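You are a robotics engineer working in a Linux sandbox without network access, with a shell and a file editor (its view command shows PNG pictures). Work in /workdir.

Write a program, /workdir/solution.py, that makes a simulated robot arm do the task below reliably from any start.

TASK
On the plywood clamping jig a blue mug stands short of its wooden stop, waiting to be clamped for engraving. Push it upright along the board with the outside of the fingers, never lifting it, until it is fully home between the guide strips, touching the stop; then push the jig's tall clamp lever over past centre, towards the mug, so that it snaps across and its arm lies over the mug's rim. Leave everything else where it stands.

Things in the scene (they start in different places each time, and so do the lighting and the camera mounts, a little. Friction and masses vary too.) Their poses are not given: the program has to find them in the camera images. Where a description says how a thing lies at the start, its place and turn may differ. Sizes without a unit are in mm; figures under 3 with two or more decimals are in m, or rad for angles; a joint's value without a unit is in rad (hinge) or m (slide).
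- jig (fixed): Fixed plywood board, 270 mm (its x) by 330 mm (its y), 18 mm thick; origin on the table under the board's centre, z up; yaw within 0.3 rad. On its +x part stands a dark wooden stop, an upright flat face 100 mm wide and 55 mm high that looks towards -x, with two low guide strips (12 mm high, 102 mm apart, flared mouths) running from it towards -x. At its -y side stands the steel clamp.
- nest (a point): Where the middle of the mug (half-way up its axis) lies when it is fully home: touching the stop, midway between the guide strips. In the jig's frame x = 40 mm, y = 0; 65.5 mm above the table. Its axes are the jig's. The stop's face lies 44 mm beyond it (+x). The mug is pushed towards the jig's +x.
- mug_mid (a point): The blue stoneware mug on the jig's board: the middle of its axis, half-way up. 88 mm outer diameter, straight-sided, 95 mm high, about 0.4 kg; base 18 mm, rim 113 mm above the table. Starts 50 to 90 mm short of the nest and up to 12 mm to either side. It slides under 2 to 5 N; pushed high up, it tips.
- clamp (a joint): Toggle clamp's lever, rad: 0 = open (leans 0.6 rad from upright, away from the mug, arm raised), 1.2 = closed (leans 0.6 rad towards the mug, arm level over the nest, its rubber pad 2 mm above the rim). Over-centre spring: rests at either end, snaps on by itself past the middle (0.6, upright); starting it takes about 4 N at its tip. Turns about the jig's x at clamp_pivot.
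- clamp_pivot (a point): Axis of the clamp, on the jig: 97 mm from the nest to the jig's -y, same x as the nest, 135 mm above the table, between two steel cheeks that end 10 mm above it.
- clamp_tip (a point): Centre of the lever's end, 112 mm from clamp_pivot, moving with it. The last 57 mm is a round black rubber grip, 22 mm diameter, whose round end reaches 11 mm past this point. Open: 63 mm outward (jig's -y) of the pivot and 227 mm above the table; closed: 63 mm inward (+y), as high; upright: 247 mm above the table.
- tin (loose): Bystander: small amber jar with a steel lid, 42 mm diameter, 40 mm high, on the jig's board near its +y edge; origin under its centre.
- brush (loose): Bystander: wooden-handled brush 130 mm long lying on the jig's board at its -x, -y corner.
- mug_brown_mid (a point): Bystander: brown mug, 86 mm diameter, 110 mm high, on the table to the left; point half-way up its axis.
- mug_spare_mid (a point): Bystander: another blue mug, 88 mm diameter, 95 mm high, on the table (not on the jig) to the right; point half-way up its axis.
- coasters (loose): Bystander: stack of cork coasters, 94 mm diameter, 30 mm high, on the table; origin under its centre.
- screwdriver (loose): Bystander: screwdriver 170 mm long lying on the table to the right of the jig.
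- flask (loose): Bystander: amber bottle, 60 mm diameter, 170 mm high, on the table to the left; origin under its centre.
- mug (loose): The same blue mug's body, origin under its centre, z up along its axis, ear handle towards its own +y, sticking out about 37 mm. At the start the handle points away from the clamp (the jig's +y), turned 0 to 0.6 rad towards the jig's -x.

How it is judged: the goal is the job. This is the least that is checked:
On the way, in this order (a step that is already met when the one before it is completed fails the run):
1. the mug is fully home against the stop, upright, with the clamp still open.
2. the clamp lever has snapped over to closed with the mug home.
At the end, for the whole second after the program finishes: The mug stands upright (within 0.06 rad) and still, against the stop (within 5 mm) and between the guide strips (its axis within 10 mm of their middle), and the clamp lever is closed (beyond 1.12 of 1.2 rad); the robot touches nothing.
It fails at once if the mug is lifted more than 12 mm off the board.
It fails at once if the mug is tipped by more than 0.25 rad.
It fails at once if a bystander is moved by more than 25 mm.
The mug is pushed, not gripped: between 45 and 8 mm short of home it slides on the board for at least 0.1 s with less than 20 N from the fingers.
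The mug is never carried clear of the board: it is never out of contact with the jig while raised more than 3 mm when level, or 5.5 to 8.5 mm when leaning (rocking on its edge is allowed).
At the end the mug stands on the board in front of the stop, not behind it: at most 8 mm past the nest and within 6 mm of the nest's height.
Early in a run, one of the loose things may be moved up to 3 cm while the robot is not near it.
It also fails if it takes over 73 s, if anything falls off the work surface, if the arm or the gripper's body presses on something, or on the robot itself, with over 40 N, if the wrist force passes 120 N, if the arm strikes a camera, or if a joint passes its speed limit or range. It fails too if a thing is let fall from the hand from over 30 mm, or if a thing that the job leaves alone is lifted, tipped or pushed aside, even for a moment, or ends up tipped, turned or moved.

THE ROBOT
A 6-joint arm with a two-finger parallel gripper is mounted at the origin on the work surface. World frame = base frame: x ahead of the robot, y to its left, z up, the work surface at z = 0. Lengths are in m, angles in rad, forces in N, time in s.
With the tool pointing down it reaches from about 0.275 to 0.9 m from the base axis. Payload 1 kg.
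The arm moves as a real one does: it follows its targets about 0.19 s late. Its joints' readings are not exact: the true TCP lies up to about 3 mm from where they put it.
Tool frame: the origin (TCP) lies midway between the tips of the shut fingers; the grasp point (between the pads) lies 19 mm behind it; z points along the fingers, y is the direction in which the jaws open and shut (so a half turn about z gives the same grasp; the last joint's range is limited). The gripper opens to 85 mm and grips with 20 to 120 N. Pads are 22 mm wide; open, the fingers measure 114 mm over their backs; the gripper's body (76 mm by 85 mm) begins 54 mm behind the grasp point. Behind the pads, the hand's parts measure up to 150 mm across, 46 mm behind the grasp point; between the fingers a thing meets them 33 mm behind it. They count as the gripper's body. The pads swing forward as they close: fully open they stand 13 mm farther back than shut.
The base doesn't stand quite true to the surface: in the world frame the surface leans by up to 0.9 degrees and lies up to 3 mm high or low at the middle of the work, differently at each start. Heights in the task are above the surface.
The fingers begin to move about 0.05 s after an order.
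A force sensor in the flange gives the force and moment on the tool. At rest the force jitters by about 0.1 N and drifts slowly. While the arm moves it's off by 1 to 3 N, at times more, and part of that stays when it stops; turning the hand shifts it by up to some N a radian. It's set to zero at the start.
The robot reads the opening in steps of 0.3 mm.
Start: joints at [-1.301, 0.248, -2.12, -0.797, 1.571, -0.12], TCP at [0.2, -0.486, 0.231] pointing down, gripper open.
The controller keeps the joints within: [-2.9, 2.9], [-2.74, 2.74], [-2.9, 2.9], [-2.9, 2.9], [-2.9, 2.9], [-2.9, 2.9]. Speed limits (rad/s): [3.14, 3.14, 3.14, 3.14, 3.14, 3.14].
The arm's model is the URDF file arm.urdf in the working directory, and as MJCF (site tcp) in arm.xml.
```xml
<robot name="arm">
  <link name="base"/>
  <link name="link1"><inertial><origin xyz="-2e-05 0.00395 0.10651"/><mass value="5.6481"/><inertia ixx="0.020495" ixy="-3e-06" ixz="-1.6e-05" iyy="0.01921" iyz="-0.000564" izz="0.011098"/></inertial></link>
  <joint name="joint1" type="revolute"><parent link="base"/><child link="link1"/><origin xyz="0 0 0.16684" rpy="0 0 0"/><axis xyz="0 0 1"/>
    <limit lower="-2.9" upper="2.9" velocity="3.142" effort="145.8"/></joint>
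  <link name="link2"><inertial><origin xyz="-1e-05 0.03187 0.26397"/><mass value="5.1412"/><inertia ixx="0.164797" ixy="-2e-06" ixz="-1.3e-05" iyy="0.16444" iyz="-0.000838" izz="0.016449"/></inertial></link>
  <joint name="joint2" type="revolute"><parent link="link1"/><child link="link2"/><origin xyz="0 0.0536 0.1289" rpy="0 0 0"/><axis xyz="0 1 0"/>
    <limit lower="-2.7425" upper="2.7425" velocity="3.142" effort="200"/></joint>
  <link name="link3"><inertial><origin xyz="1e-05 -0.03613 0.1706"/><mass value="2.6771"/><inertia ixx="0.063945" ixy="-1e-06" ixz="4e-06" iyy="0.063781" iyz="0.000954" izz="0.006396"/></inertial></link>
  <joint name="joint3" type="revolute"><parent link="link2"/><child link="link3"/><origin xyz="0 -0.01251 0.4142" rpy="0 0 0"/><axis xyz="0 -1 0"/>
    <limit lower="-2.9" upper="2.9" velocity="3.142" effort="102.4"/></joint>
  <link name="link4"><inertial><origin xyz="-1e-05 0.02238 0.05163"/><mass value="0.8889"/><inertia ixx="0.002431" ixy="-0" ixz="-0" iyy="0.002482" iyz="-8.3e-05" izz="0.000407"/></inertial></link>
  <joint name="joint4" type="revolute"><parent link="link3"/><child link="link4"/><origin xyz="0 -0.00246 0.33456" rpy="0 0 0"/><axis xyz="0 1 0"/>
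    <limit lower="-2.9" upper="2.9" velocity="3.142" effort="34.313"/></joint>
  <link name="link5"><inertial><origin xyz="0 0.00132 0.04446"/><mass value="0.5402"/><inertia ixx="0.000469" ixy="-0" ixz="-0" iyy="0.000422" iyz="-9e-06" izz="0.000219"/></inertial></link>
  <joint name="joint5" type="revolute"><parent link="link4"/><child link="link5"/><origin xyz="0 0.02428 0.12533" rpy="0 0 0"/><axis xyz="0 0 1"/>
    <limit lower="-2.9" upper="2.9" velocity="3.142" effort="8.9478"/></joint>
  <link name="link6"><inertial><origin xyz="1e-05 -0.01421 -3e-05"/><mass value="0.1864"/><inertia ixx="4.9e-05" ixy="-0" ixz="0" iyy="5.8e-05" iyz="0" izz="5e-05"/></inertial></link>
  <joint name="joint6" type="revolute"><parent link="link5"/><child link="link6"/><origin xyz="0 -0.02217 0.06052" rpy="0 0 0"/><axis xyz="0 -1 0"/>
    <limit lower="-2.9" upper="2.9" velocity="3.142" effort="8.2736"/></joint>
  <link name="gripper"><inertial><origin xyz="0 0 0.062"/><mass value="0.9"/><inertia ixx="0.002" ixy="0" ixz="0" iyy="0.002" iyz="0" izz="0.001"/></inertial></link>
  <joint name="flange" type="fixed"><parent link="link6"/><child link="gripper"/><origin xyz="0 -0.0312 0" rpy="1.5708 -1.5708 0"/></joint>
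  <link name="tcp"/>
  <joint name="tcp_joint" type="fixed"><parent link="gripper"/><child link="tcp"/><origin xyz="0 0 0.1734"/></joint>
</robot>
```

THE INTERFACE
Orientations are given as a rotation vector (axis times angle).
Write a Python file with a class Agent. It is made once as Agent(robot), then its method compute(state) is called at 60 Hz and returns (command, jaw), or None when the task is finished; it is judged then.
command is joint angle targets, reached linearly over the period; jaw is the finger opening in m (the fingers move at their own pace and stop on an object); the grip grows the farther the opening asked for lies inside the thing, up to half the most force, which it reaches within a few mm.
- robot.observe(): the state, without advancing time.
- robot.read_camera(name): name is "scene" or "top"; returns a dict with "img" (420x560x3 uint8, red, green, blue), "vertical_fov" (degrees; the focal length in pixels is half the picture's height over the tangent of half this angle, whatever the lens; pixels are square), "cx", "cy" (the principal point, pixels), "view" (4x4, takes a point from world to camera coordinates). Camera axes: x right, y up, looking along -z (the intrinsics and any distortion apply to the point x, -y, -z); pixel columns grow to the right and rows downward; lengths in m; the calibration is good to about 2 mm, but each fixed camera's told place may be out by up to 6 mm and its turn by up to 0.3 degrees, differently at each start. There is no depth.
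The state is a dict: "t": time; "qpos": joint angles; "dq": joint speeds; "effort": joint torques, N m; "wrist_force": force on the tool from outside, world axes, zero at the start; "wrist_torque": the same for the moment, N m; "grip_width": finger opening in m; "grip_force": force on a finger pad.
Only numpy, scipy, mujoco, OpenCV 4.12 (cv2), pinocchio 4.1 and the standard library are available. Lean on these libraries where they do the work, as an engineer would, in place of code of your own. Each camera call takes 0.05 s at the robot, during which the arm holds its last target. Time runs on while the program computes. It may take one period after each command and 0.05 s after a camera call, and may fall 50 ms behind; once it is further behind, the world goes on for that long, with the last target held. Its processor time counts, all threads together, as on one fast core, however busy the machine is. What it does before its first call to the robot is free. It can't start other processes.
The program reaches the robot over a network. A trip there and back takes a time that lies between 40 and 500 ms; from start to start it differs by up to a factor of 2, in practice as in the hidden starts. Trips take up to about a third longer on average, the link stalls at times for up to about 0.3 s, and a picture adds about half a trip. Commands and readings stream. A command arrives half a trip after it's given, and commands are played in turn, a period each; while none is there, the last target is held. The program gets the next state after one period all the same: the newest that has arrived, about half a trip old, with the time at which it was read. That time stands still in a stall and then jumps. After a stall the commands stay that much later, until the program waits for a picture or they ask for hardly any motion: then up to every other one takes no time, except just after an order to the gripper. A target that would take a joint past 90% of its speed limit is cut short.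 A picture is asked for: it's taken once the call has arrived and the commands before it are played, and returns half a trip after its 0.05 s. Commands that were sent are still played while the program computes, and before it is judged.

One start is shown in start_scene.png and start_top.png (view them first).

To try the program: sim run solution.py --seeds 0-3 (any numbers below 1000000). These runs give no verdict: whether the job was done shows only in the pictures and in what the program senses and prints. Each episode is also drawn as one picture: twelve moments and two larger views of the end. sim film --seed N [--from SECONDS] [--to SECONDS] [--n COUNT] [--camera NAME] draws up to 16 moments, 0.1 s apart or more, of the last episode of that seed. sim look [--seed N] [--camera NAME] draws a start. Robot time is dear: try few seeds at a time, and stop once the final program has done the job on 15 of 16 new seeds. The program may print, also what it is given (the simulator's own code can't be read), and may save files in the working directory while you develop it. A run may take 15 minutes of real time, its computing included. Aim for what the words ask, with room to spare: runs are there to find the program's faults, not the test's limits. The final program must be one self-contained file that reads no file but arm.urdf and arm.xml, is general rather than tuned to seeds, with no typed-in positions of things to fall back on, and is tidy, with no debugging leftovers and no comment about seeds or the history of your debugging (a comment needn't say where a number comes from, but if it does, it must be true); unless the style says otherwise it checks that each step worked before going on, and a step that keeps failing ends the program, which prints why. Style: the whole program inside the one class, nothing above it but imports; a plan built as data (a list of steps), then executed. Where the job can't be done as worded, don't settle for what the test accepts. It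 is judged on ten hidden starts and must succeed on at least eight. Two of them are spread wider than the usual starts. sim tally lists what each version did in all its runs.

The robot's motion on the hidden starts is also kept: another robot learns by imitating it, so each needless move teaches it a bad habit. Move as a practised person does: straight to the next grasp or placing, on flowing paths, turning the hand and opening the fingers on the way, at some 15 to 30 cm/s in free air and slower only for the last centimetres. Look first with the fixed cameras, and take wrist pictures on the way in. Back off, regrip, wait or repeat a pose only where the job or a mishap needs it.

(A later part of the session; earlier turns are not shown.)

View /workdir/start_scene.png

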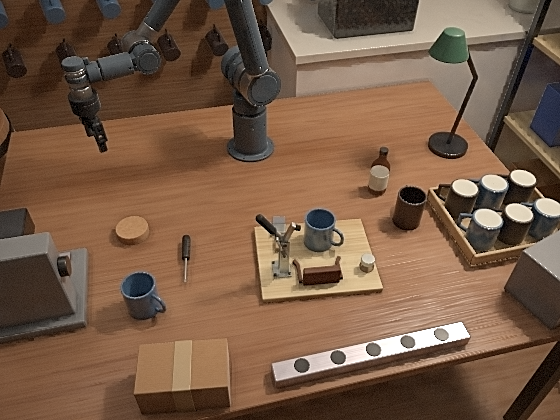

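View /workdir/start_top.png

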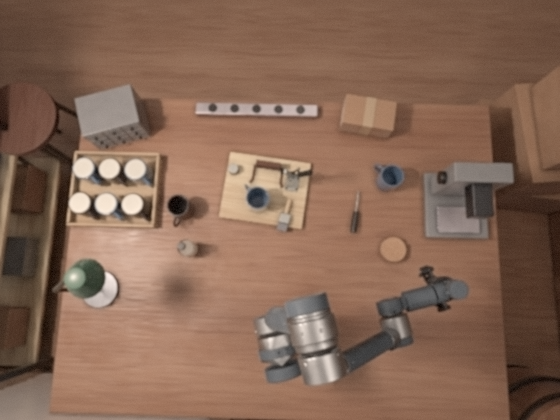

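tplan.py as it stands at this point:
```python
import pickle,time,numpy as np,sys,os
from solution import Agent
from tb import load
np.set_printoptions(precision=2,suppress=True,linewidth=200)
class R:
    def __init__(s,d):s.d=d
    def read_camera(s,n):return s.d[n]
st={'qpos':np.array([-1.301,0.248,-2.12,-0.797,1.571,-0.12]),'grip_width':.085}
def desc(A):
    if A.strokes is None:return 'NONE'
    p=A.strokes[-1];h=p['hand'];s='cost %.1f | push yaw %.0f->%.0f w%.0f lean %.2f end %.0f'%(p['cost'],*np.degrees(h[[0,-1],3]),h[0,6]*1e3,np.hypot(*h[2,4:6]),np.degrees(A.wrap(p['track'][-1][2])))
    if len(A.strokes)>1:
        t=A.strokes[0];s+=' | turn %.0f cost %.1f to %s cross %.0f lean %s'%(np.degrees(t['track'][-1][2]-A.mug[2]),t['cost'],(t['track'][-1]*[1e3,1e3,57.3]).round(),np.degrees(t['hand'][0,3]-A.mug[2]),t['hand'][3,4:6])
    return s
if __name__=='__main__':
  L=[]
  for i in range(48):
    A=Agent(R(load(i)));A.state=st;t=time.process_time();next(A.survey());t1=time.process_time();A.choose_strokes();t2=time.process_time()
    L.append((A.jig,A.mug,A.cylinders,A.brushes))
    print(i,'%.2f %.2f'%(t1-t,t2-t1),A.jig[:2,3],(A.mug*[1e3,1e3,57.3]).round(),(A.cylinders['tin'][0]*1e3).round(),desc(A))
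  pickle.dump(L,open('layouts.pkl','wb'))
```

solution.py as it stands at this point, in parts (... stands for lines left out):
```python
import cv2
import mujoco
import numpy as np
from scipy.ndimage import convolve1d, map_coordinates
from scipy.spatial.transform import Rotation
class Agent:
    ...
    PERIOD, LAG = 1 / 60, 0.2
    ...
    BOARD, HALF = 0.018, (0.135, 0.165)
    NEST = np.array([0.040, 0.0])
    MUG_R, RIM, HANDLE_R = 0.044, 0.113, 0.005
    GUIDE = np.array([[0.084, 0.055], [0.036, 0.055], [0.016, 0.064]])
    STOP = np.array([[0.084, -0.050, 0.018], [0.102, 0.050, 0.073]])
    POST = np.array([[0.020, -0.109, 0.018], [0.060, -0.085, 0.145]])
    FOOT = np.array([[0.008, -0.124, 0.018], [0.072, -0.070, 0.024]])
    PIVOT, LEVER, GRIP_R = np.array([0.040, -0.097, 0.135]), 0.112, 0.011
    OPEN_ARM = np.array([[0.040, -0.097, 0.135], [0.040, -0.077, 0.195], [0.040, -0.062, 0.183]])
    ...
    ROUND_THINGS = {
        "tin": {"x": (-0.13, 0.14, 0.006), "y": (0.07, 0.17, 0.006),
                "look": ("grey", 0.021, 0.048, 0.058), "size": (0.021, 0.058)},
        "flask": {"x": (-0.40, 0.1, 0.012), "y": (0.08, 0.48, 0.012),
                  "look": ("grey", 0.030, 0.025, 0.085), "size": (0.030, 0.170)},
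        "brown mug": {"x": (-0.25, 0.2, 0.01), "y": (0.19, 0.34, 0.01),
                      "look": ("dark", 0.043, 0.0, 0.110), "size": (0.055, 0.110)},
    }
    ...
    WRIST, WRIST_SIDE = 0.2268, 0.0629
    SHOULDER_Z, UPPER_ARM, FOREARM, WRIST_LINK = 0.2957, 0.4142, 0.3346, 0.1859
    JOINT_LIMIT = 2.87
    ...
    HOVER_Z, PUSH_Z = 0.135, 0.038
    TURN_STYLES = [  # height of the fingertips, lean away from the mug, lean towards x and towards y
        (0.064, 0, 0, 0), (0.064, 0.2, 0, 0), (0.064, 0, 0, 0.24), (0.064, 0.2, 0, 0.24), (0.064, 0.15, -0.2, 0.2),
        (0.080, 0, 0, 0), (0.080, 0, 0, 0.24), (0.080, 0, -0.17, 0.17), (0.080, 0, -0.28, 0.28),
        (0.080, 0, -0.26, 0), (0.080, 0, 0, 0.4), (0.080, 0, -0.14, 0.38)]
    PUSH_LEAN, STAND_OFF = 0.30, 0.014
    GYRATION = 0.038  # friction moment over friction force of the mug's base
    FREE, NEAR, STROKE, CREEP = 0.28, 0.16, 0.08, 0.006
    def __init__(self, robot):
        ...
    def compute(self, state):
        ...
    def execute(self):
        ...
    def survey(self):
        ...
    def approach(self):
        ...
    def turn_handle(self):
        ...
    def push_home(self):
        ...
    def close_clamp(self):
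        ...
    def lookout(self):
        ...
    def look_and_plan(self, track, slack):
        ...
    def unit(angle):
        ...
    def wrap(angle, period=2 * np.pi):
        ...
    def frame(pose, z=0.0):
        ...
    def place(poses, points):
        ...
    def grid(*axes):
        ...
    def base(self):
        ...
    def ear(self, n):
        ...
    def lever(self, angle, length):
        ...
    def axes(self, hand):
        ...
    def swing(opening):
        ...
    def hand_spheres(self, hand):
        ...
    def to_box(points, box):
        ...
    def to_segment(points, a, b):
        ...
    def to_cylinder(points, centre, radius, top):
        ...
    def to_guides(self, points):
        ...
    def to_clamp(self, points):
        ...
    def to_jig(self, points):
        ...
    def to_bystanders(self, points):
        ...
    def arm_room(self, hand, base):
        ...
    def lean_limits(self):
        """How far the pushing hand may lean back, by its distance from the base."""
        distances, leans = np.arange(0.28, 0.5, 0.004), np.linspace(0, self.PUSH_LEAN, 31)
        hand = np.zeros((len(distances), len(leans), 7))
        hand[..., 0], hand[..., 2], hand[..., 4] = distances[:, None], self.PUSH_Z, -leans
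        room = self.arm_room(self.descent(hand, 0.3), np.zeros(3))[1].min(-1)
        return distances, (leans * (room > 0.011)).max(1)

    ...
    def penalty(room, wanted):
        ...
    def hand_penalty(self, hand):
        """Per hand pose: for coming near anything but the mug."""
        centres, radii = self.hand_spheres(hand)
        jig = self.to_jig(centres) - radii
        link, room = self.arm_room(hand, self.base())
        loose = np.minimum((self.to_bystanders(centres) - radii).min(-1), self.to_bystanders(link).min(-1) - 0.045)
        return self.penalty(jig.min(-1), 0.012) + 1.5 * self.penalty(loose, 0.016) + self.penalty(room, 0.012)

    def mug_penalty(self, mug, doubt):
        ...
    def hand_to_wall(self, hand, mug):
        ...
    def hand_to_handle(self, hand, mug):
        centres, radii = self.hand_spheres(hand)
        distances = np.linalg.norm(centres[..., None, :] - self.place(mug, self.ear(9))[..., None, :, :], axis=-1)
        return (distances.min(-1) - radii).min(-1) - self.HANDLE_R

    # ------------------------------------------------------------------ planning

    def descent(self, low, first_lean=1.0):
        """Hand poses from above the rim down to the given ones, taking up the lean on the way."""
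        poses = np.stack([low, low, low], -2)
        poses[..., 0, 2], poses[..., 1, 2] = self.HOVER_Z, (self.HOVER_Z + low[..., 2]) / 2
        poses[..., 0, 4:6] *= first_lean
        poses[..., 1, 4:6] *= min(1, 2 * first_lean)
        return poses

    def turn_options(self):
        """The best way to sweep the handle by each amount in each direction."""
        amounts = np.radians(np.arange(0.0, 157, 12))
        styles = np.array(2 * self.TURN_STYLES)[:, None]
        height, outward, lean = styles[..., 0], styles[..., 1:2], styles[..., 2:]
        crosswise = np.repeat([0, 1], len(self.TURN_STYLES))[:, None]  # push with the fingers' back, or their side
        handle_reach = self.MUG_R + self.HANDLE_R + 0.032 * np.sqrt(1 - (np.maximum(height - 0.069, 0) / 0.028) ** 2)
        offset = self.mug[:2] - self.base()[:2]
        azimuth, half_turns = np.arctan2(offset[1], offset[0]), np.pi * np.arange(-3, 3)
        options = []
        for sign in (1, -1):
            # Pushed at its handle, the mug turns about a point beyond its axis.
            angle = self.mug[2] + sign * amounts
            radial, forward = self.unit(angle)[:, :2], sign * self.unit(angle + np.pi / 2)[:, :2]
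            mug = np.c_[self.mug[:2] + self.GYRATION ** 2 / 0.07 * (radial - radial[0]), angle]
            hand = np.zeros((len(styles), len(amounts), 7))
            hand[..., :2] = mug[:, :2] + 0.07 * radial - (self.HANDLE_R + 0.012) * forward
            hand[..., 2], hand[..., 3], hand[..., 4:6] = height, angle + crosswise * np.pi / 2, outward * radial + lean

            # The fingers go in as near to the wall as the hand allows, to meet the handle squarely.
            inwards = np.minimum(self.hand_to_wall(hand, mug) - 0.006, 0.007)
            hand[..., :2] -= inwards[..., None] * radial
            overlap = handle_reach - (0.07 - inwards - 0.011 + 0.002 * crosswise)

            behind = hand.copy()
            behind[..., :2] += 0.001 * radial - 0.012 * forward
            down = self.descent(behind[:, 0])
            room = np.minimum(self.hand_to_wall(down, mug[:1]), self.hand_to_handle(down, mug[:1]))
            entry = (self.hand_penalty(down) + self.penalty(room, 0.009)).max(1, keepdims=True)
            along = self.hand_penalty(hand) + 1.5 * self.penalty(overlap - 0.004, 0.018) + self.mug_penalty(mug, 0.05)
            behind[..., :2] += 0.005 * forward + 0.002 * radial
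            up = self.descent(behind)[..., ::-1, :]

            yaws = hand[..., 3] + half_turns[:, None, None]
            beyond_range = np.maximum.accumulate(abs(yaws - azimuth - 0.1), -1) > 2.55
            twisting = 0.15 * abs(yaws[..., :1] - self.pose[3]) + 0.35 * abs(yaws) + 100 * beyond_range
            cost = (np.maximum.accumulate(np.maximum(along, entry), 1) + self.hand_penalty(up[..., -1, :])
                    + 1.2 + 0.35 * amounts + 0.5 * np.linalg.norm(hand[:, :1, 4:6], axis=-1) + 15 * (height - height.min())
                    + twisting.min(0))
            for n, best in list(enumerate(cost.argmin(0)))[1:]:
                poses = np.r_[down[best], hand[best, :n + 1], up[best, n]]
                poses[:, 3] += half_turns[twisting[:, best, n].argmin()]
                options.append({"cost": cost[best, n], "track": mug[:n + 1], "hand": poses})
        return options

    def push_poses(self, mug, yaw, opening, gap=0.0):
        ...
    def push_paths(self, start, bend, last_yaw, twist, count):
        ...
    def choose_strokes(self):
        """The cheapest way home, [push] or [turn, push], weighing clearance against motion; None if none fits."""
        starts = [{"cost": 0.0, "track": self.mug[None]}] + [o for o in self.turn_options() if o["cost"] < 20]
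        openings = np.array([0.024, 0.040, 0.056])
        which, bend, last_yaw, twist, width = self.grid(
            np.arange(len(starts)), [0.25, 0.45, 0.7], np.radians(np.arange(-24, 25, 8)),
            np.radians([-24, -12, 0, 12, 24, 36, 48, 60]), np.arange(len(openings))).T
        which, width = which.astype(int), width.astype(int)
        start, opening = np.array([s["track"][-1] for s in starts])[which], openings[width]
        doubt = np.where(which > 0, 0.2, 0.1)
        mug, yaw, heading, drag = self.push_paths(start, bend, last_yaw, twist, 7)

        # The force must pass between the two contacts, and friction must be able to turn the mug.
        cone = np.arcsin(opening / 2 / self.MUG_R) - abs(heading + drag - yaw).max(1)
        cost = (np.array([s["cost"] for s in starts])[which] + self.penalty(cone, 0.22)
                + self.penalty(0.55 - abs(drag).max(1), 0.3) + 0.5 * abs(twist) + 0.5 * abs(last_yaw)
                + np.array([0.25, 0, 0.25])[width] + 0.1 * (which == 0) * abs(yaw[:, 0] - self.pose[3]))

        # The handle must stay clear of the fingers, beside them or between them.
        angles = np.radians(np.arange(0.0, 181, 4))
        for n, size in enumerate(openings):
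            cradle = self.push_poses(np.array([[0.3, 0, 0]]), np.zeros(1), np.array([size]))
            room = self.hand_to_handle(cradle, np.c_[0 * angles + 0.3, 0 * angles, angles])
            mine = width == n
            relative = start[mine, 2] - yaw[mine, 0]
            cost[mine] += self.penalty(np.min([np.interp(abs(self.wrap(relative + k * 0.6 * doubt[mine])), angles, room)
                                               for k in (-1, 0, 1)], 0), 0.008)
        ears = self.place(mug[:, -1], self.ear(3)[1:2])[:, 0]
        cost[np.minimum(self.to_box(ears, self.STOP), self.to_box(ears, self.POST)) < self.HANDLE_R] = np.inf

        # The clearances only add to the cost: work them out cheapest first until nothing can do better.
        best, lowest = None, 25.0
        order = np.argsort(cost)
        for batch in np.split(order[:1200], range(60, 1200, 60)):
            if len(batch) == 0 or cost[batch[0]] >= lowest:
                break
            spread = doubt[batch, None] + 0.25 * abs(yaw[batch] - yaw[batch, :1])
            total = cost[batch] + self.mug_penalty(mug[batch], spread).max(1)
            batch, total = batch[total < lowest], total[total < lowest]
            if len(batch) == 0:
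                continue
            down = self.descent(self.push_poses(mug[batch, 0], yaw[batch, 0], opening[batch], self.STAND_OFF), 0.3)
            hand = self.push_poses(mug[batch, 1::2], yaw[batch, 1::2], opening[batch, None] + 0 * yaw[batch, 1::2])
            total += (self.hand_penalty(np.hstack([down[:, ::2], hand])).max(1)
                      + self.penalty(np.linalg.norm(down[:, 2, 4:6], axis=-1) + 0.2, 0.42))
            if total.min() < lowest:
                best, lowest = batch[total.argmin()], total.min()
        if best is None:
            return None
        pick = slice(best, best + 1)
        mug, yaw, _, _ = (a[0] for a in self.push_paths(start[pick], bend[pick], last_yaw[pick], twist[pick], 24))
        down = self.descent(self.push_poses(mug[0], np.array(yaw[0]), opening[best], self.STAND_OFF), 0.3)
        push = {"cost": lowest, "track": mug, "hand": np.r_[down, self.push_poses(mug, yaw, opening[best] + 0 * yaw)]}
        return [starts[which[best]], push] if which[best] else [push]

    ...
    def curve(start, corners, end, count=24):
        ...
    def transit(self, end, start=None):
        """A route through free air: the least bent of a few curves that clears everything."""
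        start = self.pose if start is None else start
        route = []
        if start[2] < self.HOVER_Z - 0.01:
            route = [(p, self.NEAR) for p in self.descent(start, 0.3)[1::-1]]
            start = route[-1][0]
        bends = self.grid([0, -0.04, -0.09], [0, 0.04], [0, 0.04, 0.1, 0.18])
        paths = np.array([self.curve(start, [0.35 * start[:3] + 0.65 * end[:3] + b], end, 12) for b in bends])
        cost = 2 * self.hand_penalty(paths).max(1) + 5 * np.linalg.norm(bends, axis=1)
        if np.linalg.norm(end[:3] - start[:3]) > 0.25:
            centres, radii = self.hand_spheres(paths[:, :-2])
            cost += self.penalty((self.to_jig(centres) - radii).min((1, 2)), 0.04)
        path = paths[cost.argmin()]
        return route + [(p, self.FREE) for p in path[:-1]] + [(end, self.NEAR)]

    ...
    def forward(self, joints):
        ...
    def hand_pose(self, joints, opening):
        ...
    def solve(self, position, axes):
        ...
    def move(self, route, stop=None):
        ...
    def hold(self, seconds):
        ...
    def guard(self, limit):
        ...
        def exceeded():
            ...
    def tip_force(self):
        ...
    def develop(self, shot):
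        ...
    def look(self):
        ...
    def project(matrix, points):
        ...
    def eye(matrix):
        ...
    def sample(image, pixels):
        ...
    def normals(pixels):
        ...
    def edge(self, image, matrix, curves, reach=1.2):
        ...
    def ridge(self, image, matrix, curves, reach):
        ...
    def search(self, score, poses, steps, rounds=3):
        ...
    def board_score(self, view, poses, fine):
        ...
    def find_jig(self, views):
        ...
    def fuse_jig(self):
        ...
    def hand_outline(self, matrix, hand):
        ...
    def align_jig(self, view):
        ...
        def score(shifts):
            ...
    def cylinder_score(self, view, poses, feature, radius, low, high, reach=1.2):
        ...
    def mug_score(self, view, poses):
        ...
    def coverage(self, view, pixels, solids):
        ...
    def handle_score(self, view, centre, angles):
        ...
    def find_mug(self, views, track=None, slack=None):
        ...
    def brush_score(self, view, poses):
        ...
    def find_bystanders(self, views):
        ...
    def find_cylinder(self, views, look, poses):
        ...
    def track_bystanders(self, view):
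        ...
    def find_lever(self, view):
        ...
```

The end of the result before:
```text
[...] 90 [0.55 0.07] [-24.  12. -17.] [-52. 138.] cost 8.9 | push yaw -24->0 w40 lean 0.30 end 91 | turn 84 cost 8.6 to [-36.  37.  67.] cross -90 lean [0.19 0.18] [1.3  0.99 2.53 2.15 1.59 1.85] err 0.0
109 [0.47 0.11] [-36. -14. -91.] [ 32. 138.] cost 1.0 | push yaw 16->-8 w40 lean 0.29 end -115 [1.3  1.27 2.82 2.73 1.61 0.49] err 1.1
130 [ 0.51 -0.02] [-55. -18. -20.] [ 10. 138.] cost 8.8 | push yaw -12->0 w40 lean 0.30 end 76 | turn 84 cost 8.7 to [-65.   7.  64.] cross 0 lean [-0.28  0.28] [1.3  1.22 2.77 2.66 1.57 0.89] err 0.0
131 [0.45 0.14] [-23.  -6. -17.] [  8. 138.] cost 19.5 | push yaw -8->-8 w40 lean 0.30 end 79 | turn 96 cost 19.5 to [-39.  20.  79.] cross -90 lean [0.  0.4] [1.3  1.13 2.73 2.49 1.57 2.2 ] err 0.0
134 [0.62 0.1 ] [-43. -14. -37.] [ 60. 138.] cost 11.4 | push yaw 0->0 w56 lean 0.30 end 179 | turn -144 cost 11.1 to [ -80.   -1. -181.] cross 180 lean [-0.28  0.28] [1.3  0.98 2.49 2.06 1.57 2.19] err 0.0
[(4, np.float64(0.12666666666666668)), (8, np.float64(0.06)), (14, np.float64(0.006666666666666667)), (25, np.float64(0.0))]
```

```bash
cd /workdir; cat > thard.py <<'E'
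from tplan import *
A=Agent(None);A.jig=A.frame([.55,.03,0]);A.cylinders={'tin':(np.array([.02,.138]),.021,.058)};A.brushes=[np.array([-.125,-.095,0])]
for m in [(-28,4,-26),(-35,-2,-18),(-34,-9,-13),(-43,-3,-39),(-26,-17,-8),(-48,-22,-2),(-23,-6,-17),(-43,-14,-37),(-22,5,-30),(-39,1,-10),(-50,-7,-2),(-48,-10,-38),(-25,0,-60),(-25,-5,-90),(-40,-10,-60)]:
    A.mug=np.array(m)/[1e3,1e3,57.3];A.pose=None;A.pose=A.hand_pose(st['qpos'],.085);A.strokes=A.choose_strokes();o=''
    if A.strokes and len(A.strokes)>1:
        k=A.strokes[0];h=k['hand'];c,r=A.hand_spheres(h);d=A.to_jig(c)-r;tr=k['track']
        rr=((h[3:-3,:2]-tr[:,:2])*A.unit(tr[:,2])[:,:2]).sum(1)
        o='jig %.1f (sphere %d) wall %.1f handle %.1f rmax %.0f z %.0f'%(d.min()*1e3,d.min(0).argmin(),A.hand_to_wall(h[:3],tr[:1]).min()*1e3,A.hand_to_handle(h[:3],tr[:1]).min()*1e3,rr.max()*1e3,h[3,2]*1e3)
    print(m,desc(A),o)
E
python thard.py
```

```text
(-28, 4, -26) cost 11.9 | push yaw 4->-8 w40 lean 0.30 end -122 | turn -84 cost 11.7 to [ -54.   -6. -110.] cross 0 lean [-0.14  0.38] jig 4.6 (sphere 33) wall 10.3 handle 13.8 rmax 80 z 80
(-35, -2, -18) cost 12.0 | push yaw 4->-8 w40 lean 0.30 end -126 | turn -96 cost 11.8 to [ -63.  -14. -114.] cross 0 lean [-0.28  0.28] jig 5.0 (sphere 33) wall 8.0 handle 13.0 rmax 80 z 80
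(-34, -9, -13) cost 16.6 | push yaw 0->0 w40 lean 0.30 end 83 | turn 96 cost 16.6 to [-52.  16.  83.] cross -90 lean [0.  0.4] jig -3.1 (sphere 13) wall 1.8 handle 5.8 rmax 74 z 80
(-43, -3, -39) cost 8.9 | push yaw 8->-16 w40 lean 0.30 end -63 
(-26, -17, -8) cost 13.3 | push yaw 0->0 w40 lean 0.30 end 76 | turn 84 cost 13.3 to [-41.   6.  76.] cross -90 lean [0.  0.4] jig -1.3 (sphere 12) wall 2.8 handle 5.7 rmax 74 z 80
(-48, -22, -2) cost 10.3 | push yaw 0->0 w40 lean 0.30 end 82 | turn 84 cost 10.3 to [-66.  -1.  82.] cross -90 lean [0.  0.4] jig 0.6 (sphere 13) wall 4.0 handle 5.6 rmax 73 z 80
(-23, -6, -17) cost 18.8 | push yaw -8->-8 w40 lean 0.30 end 79 | turn 96 cost 18.7 to [-39.  20.  79.] cross -90 lean [0.  0.4] jig -4.2 (sphere 13) wall 1.1 handle 5.7 rmax 75 z 80
(-43, -14, -37) cost 11.8 | push yaw 0->0 w40 lean 0.30 end 71 | turn 108 cost 11.8 to [-53.  18.  71.] cross 0 lean [-0.28  0.28] jig 5.2 (sphere 32) wall 4.3 handle 9.6 rmax 80 z 80
(-22, 5, -30) cost 15.9 | push yaw -32->-8 w40 lean 0.30 end 78 | turn 84 cost 15.6 to [-28.  32.  54.] cross 0 lean [-0.28  0.28] jig -2.4 (sphere 12) wall 4.2 handle 8.8 rmax 80 z 80
(-39, 1, -10) cost 6.4 | push yaw -12->0 w40 lean 0.30 end 74 | turn 72 cost 6.3 to [-50.  23.  62.] cross 0 lean [-0.14  0.38] jig 5.3 (sphere 24) wall 6.6 handle 4.7 rmax 77 z 80
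(-50, -7, -2) cost 5.0 | push yaw 0->0 w40 lean 0.30 end 82 | turn 84 cost 5.0 to [-68.  14.  82.] cross -90 lean [0.  0.4] jig 15.0 (sphere 13) wall 4.0 handle 5.6 rmax 73 z 80
(-48, -10, -38) cost 9.0 | push yaw -24->0 w40 lean 0.30 end 82 | turn 96 cost 8.8 to [-53.  20.  58.] cross 0 lean [-0.28  0.28] jig 11.2 (sphere 32) wall 4.3 handle 9.8 rmax 80 z 80
(-25, 0, -60) cost 1.6 | push yaw 4->-8 w40 lean 0.30 end -72 
(-25, -5, -90) cost 1.3 | push yaw 8->-16 w40 lean 0.30 end -114 
(-40, -10, -60) cost 1.7 | push yaw 12->0 w40 lean 0.30 end -72
```

```bash
cd /workdir; python - <<'E'
s=open('solution.py').read()
def rep(a,b,n=1):
    global s
    assert a in s,a
    s=s.replace(a,b)
def between(a,b,t):
    global s
    i=s.index(a);j=s.index(b,i);s=s[:i]+t+s[j:]
between("    def descent(self","    def turn_options",'''    def descent(self, low):
        """Hand poses from above the rim straight down to the given ones, taking up the lean on the way."""
        poses = np.stack([low, low, low], -2)
        poses[..., 2] += np.multiply.outer(self.HOVER_Z - low[..., 2], [1, 0.5, 0])
        poses[..., 4:6] *= [[0.3], [0.6], [1]]
        return poses

    def insertion(self, low):
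        """Hand poses from above the rim down to the given ones, along the fingers."""
        poses = np.stack([low, low, low], -2)
        rise = np.multiply.outer(self.HOVER_Z - low[..., 2], [1, 0.5, 0])
        poses[..., :2] += rise[..., None] * poses[..., 4:6]
        poses[..., 2] += rise
        return poses

''')
rep("STAND_OFF), 0.3)","STAND_OFF))");rep("self.descent(start, 0.3)","self.descent(start)");rep("self.descent(hand, 0.3)","self.descent(hand)")
rep("down = self.descent(behind[:, 0])","down = self.insertion(behind[:, 0])");rep("up = self.descent(behind)","up = self.insertion(behind)")
rep("self.hand_to_wall(hand, mug) - 0.006, 0.007)","self.hand_to_wall(hand, mug) - 0.004, 0.007)")
rep("0.001 * radial - 0.012 * forward","0.004 * radial - 0.013 * forward")
rep("0.005 * forward + 0.002 * radial","0.006 * forward")
rep("return self.penalty(jig.min(-1), 0.012) + 1.5","return 2 * self.penalty(jig.min(-1), 0.011) + 1.5")
rep("(self.hand_penalty(down) + self.penalty(room, 0.009))","(self.hand_penalty(down) + 1.5 * self.penalty(room, 0.009))")
open('solution.py','w').write(s)
E
python thard.py; OMP_NUM_THREADS=1 python trand.py 1 0.03 150 | cut -c1-220
```

```text
(-28, 4, -26) cost 7.8 | push yaw 8->-16 w40 lean 0.30 end -74 | turn -24 cost 5.0 to [-33.  -3. -50.] cross 0 lean [-0.14  0.38] jig 7.6 (sphere 32) wall 11.6 handle 14.7 rmax 76 z 80
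(-35, -2, -18) cost 7.9 | push yaw 16->-8 w40 lean 0.30 end -78 | turn -36 cost 5.3 to [-42. -12. -54.] cross 0 lean [-0.14  0.38] jig 8.4 (sphere 36) wall 12.6 handle 15.2 rmax 76 z 80
(-34, -9, -13) cost 11.4 | push yaw 8->-16 w40 lean 0.30 end -73 | turn -36 cost 8.0 to [-41. -20. -49.] cross 0 lean [-0.14  0.38] jig 4.2 (sphere 36) wall 13.1 handle 15.6 rmax 75 z 80
(-43, -3, -39) cost 6.2 | push yaw 8->-16 w40 lean 0.30 end -75 | turn -12 cost 3.3 to [-46.  -6. -51.] cross 0 lean [0.  0.4] jig 9.0 (sphere 32) wall 12.4 handle 15.2 rmax 73 z 80
(-26, -17, -8) cost 11.7 | push yaw 0->0 w40 lean 0.30 end 88 | turn 96 cost 11.7 to [-46.   6.  88.] cross -90 lean [0.  0.4] jig 6.0 (sphere 36) wall 3.2 handle 6.8 rmax 72 z 80
(-48, -22, -2) cost 12.7 | push yaw 0->0 w40 lean 0.30 end 82 | turn 84 cost 12.7 to [-66.  -1.  82.] cross -90 lean [0.  0.4] jig 4.2 (sphere 33) wall 4.4 handle 6.7 rmax 71 z 80
(-23, -6, -17) NONE 
(-43, -14, -37) cost 7.4 | push yaw 8->-16 w40 lean 0.30 end -73 | turn -12 cost 4.1 to [-46. -17. -49.] cross 0 lean [0.  0.4] jig 2.0 (sphere 32) wall 12.7 handle 15.3 rmax 72 z 80
(-22, 5, -30) cost 8.0 | push yaw 16->-8 w56 lean 0.30 end -78 | turn -24 cost 5.2 to [-28.  -1. -54.] cross 0 lean [-0.14  0.38] jig 5.3 (sphere 32) wall 11.1 handle 14.6 rmax 76 z 80
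(-39, 1, -10) cost 7.6 | push yaw 0->0 w40 lean 0.30 end -118 | turn -108 cost 7.5 to [ -69.  -14. -118.] cross 0 lean [-0.28  0.28] jig 10.2 (sphere 33) wall 10.4 handle 14.3 rmax 78 z 80
(-50, -7, -2) cost 5.7 | push yaw 0->0 w40 lean 0.30 end 82 | turn 84 cost 5.7 to [-68.  14.  82.] cross -90 lean [0.  0.4] jig 18.2 (sphere 33) wall 4.4 handle 6.7 rmax 71 z 80
(-48, -10, -38) cost 6.1 | push yaw 16->-8 w40 lean 0.30 end -74 | turn -12 cost 3.2 to [-51. -13. -50.] cross 0 lean [0.  0.4] jig 8.7 (sphere 32) wall 12.6 handle 15.2 rmax 73 z 80
(-25, 0, -60) cost 1.6 | push yaw 4->-8 w40 lean 0.30 end -72 
(-25, -5, -90) cost 1.3 | push yaw 8->-16 w40 lean 0.30 end -114 
(-40, -10, -60) cost 1.7 | push yaw 12->0 w40 lean 0.30 end -72 
[[0.28 0.29 0.3  0.32 0.33 0.34 0.35 0.36 0.38 0.39 0.4  0.41 0.42 0.44 0.45 0.46 0.47 0.48 0.5 ]
 [0.   0.   0.   0.   0.   0.02 0.11 0.21 0.28 0.3  0.3  0.3  0.3  0.3  0.3  0.3  0.3  0.3  0.3 ]]
7 [ 0.45 -0.02] [-67.   1.  81.] [ 28. 138.] cost 7.4 | push yaw -12->24 w56 lean 0.00 end 81 | turn -36 cost 1.9 to [-55.  -5.  45.] cross -90 lean [0.03 0.2 ] [1.3  1.31 2.85 2.77 1.76 0.88] err 0.0
39 [ 0.45 -0.05] [-40.  -6. -26.] [ 62. 138.] cost 8.2 | push yaw 16->-8 w56 lean 0.11 end -74 | turn -24 cost 3.4 to [-45. -13. -50.] cross 0 lean [0.  0.4] [1.3  1.3  2.83 2.75 1.69 0.83] err 0.0
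55 [0.51 0.02] [-26. -17.  -8.] [ 40. 138.] cost 12.3 | push yaw 0->0 w40 lean 0.30 end 88 | turn 96 cost 12.3 to [-45.   7.  88.] cross -90 lean [0.  0.4] [1.3  1.17 2.72 2.56 1.57 1.91] err 0.0
80 [0.61 0.04] [-32. 103. -94.] [ 53. 138.] cost 8.3 | push yaw -60->0 w40 lean 0.30 end -106 | turn -72 cost 2.2 to [ -50.  118. -166.] cross 180 lean [0. 0.] [1.3  0.96 2.5  1.96 1.65 1.69] err 0.0
82 [ 0.58 -0.09] [-48. -22.  -2.] [-21. 138.] cost 12.4 | push yaw 0->0 w40 lean 0.30 end 82 | turn 84 cost 12.4 to [-65.  -1.  82.] cross -90 lean [0.  0.4] [1.3  1.02 2.56 2.26 1.67 1.43] err 0.0
109 [0.47 0.11] [-36. -14. -91.] [ 32. 138.] cost 1.0 | push yaw 16->-8 w40 lean 0.29 end -115 [1.3  1.27 2.82 2.73 1.61 0.49] err 1.1
130 [ 0.51 -0.02] [-55. -18. -20.] [ 10. 138.] cost 8.2 | push yaw -12->0 w40 lean 0.30 end 76 | turn 84 cost 8.1 to [-65.   7.  64.] cross 0 lean [-0.26  0.  ] [1.3  1.22 2.77 2.66 1.61 0.98] err 0.0
131 [0.45 0.14] [-23.  -6. -17.] [  8. 138.] NONE 0 err 0.0
[(4, np.float64(0.11333333333333333)), (8, np.float64(0.04)), (14, np.float64(0.006666666666666667)), (25, np.float64(0.006666666666666667))]
```

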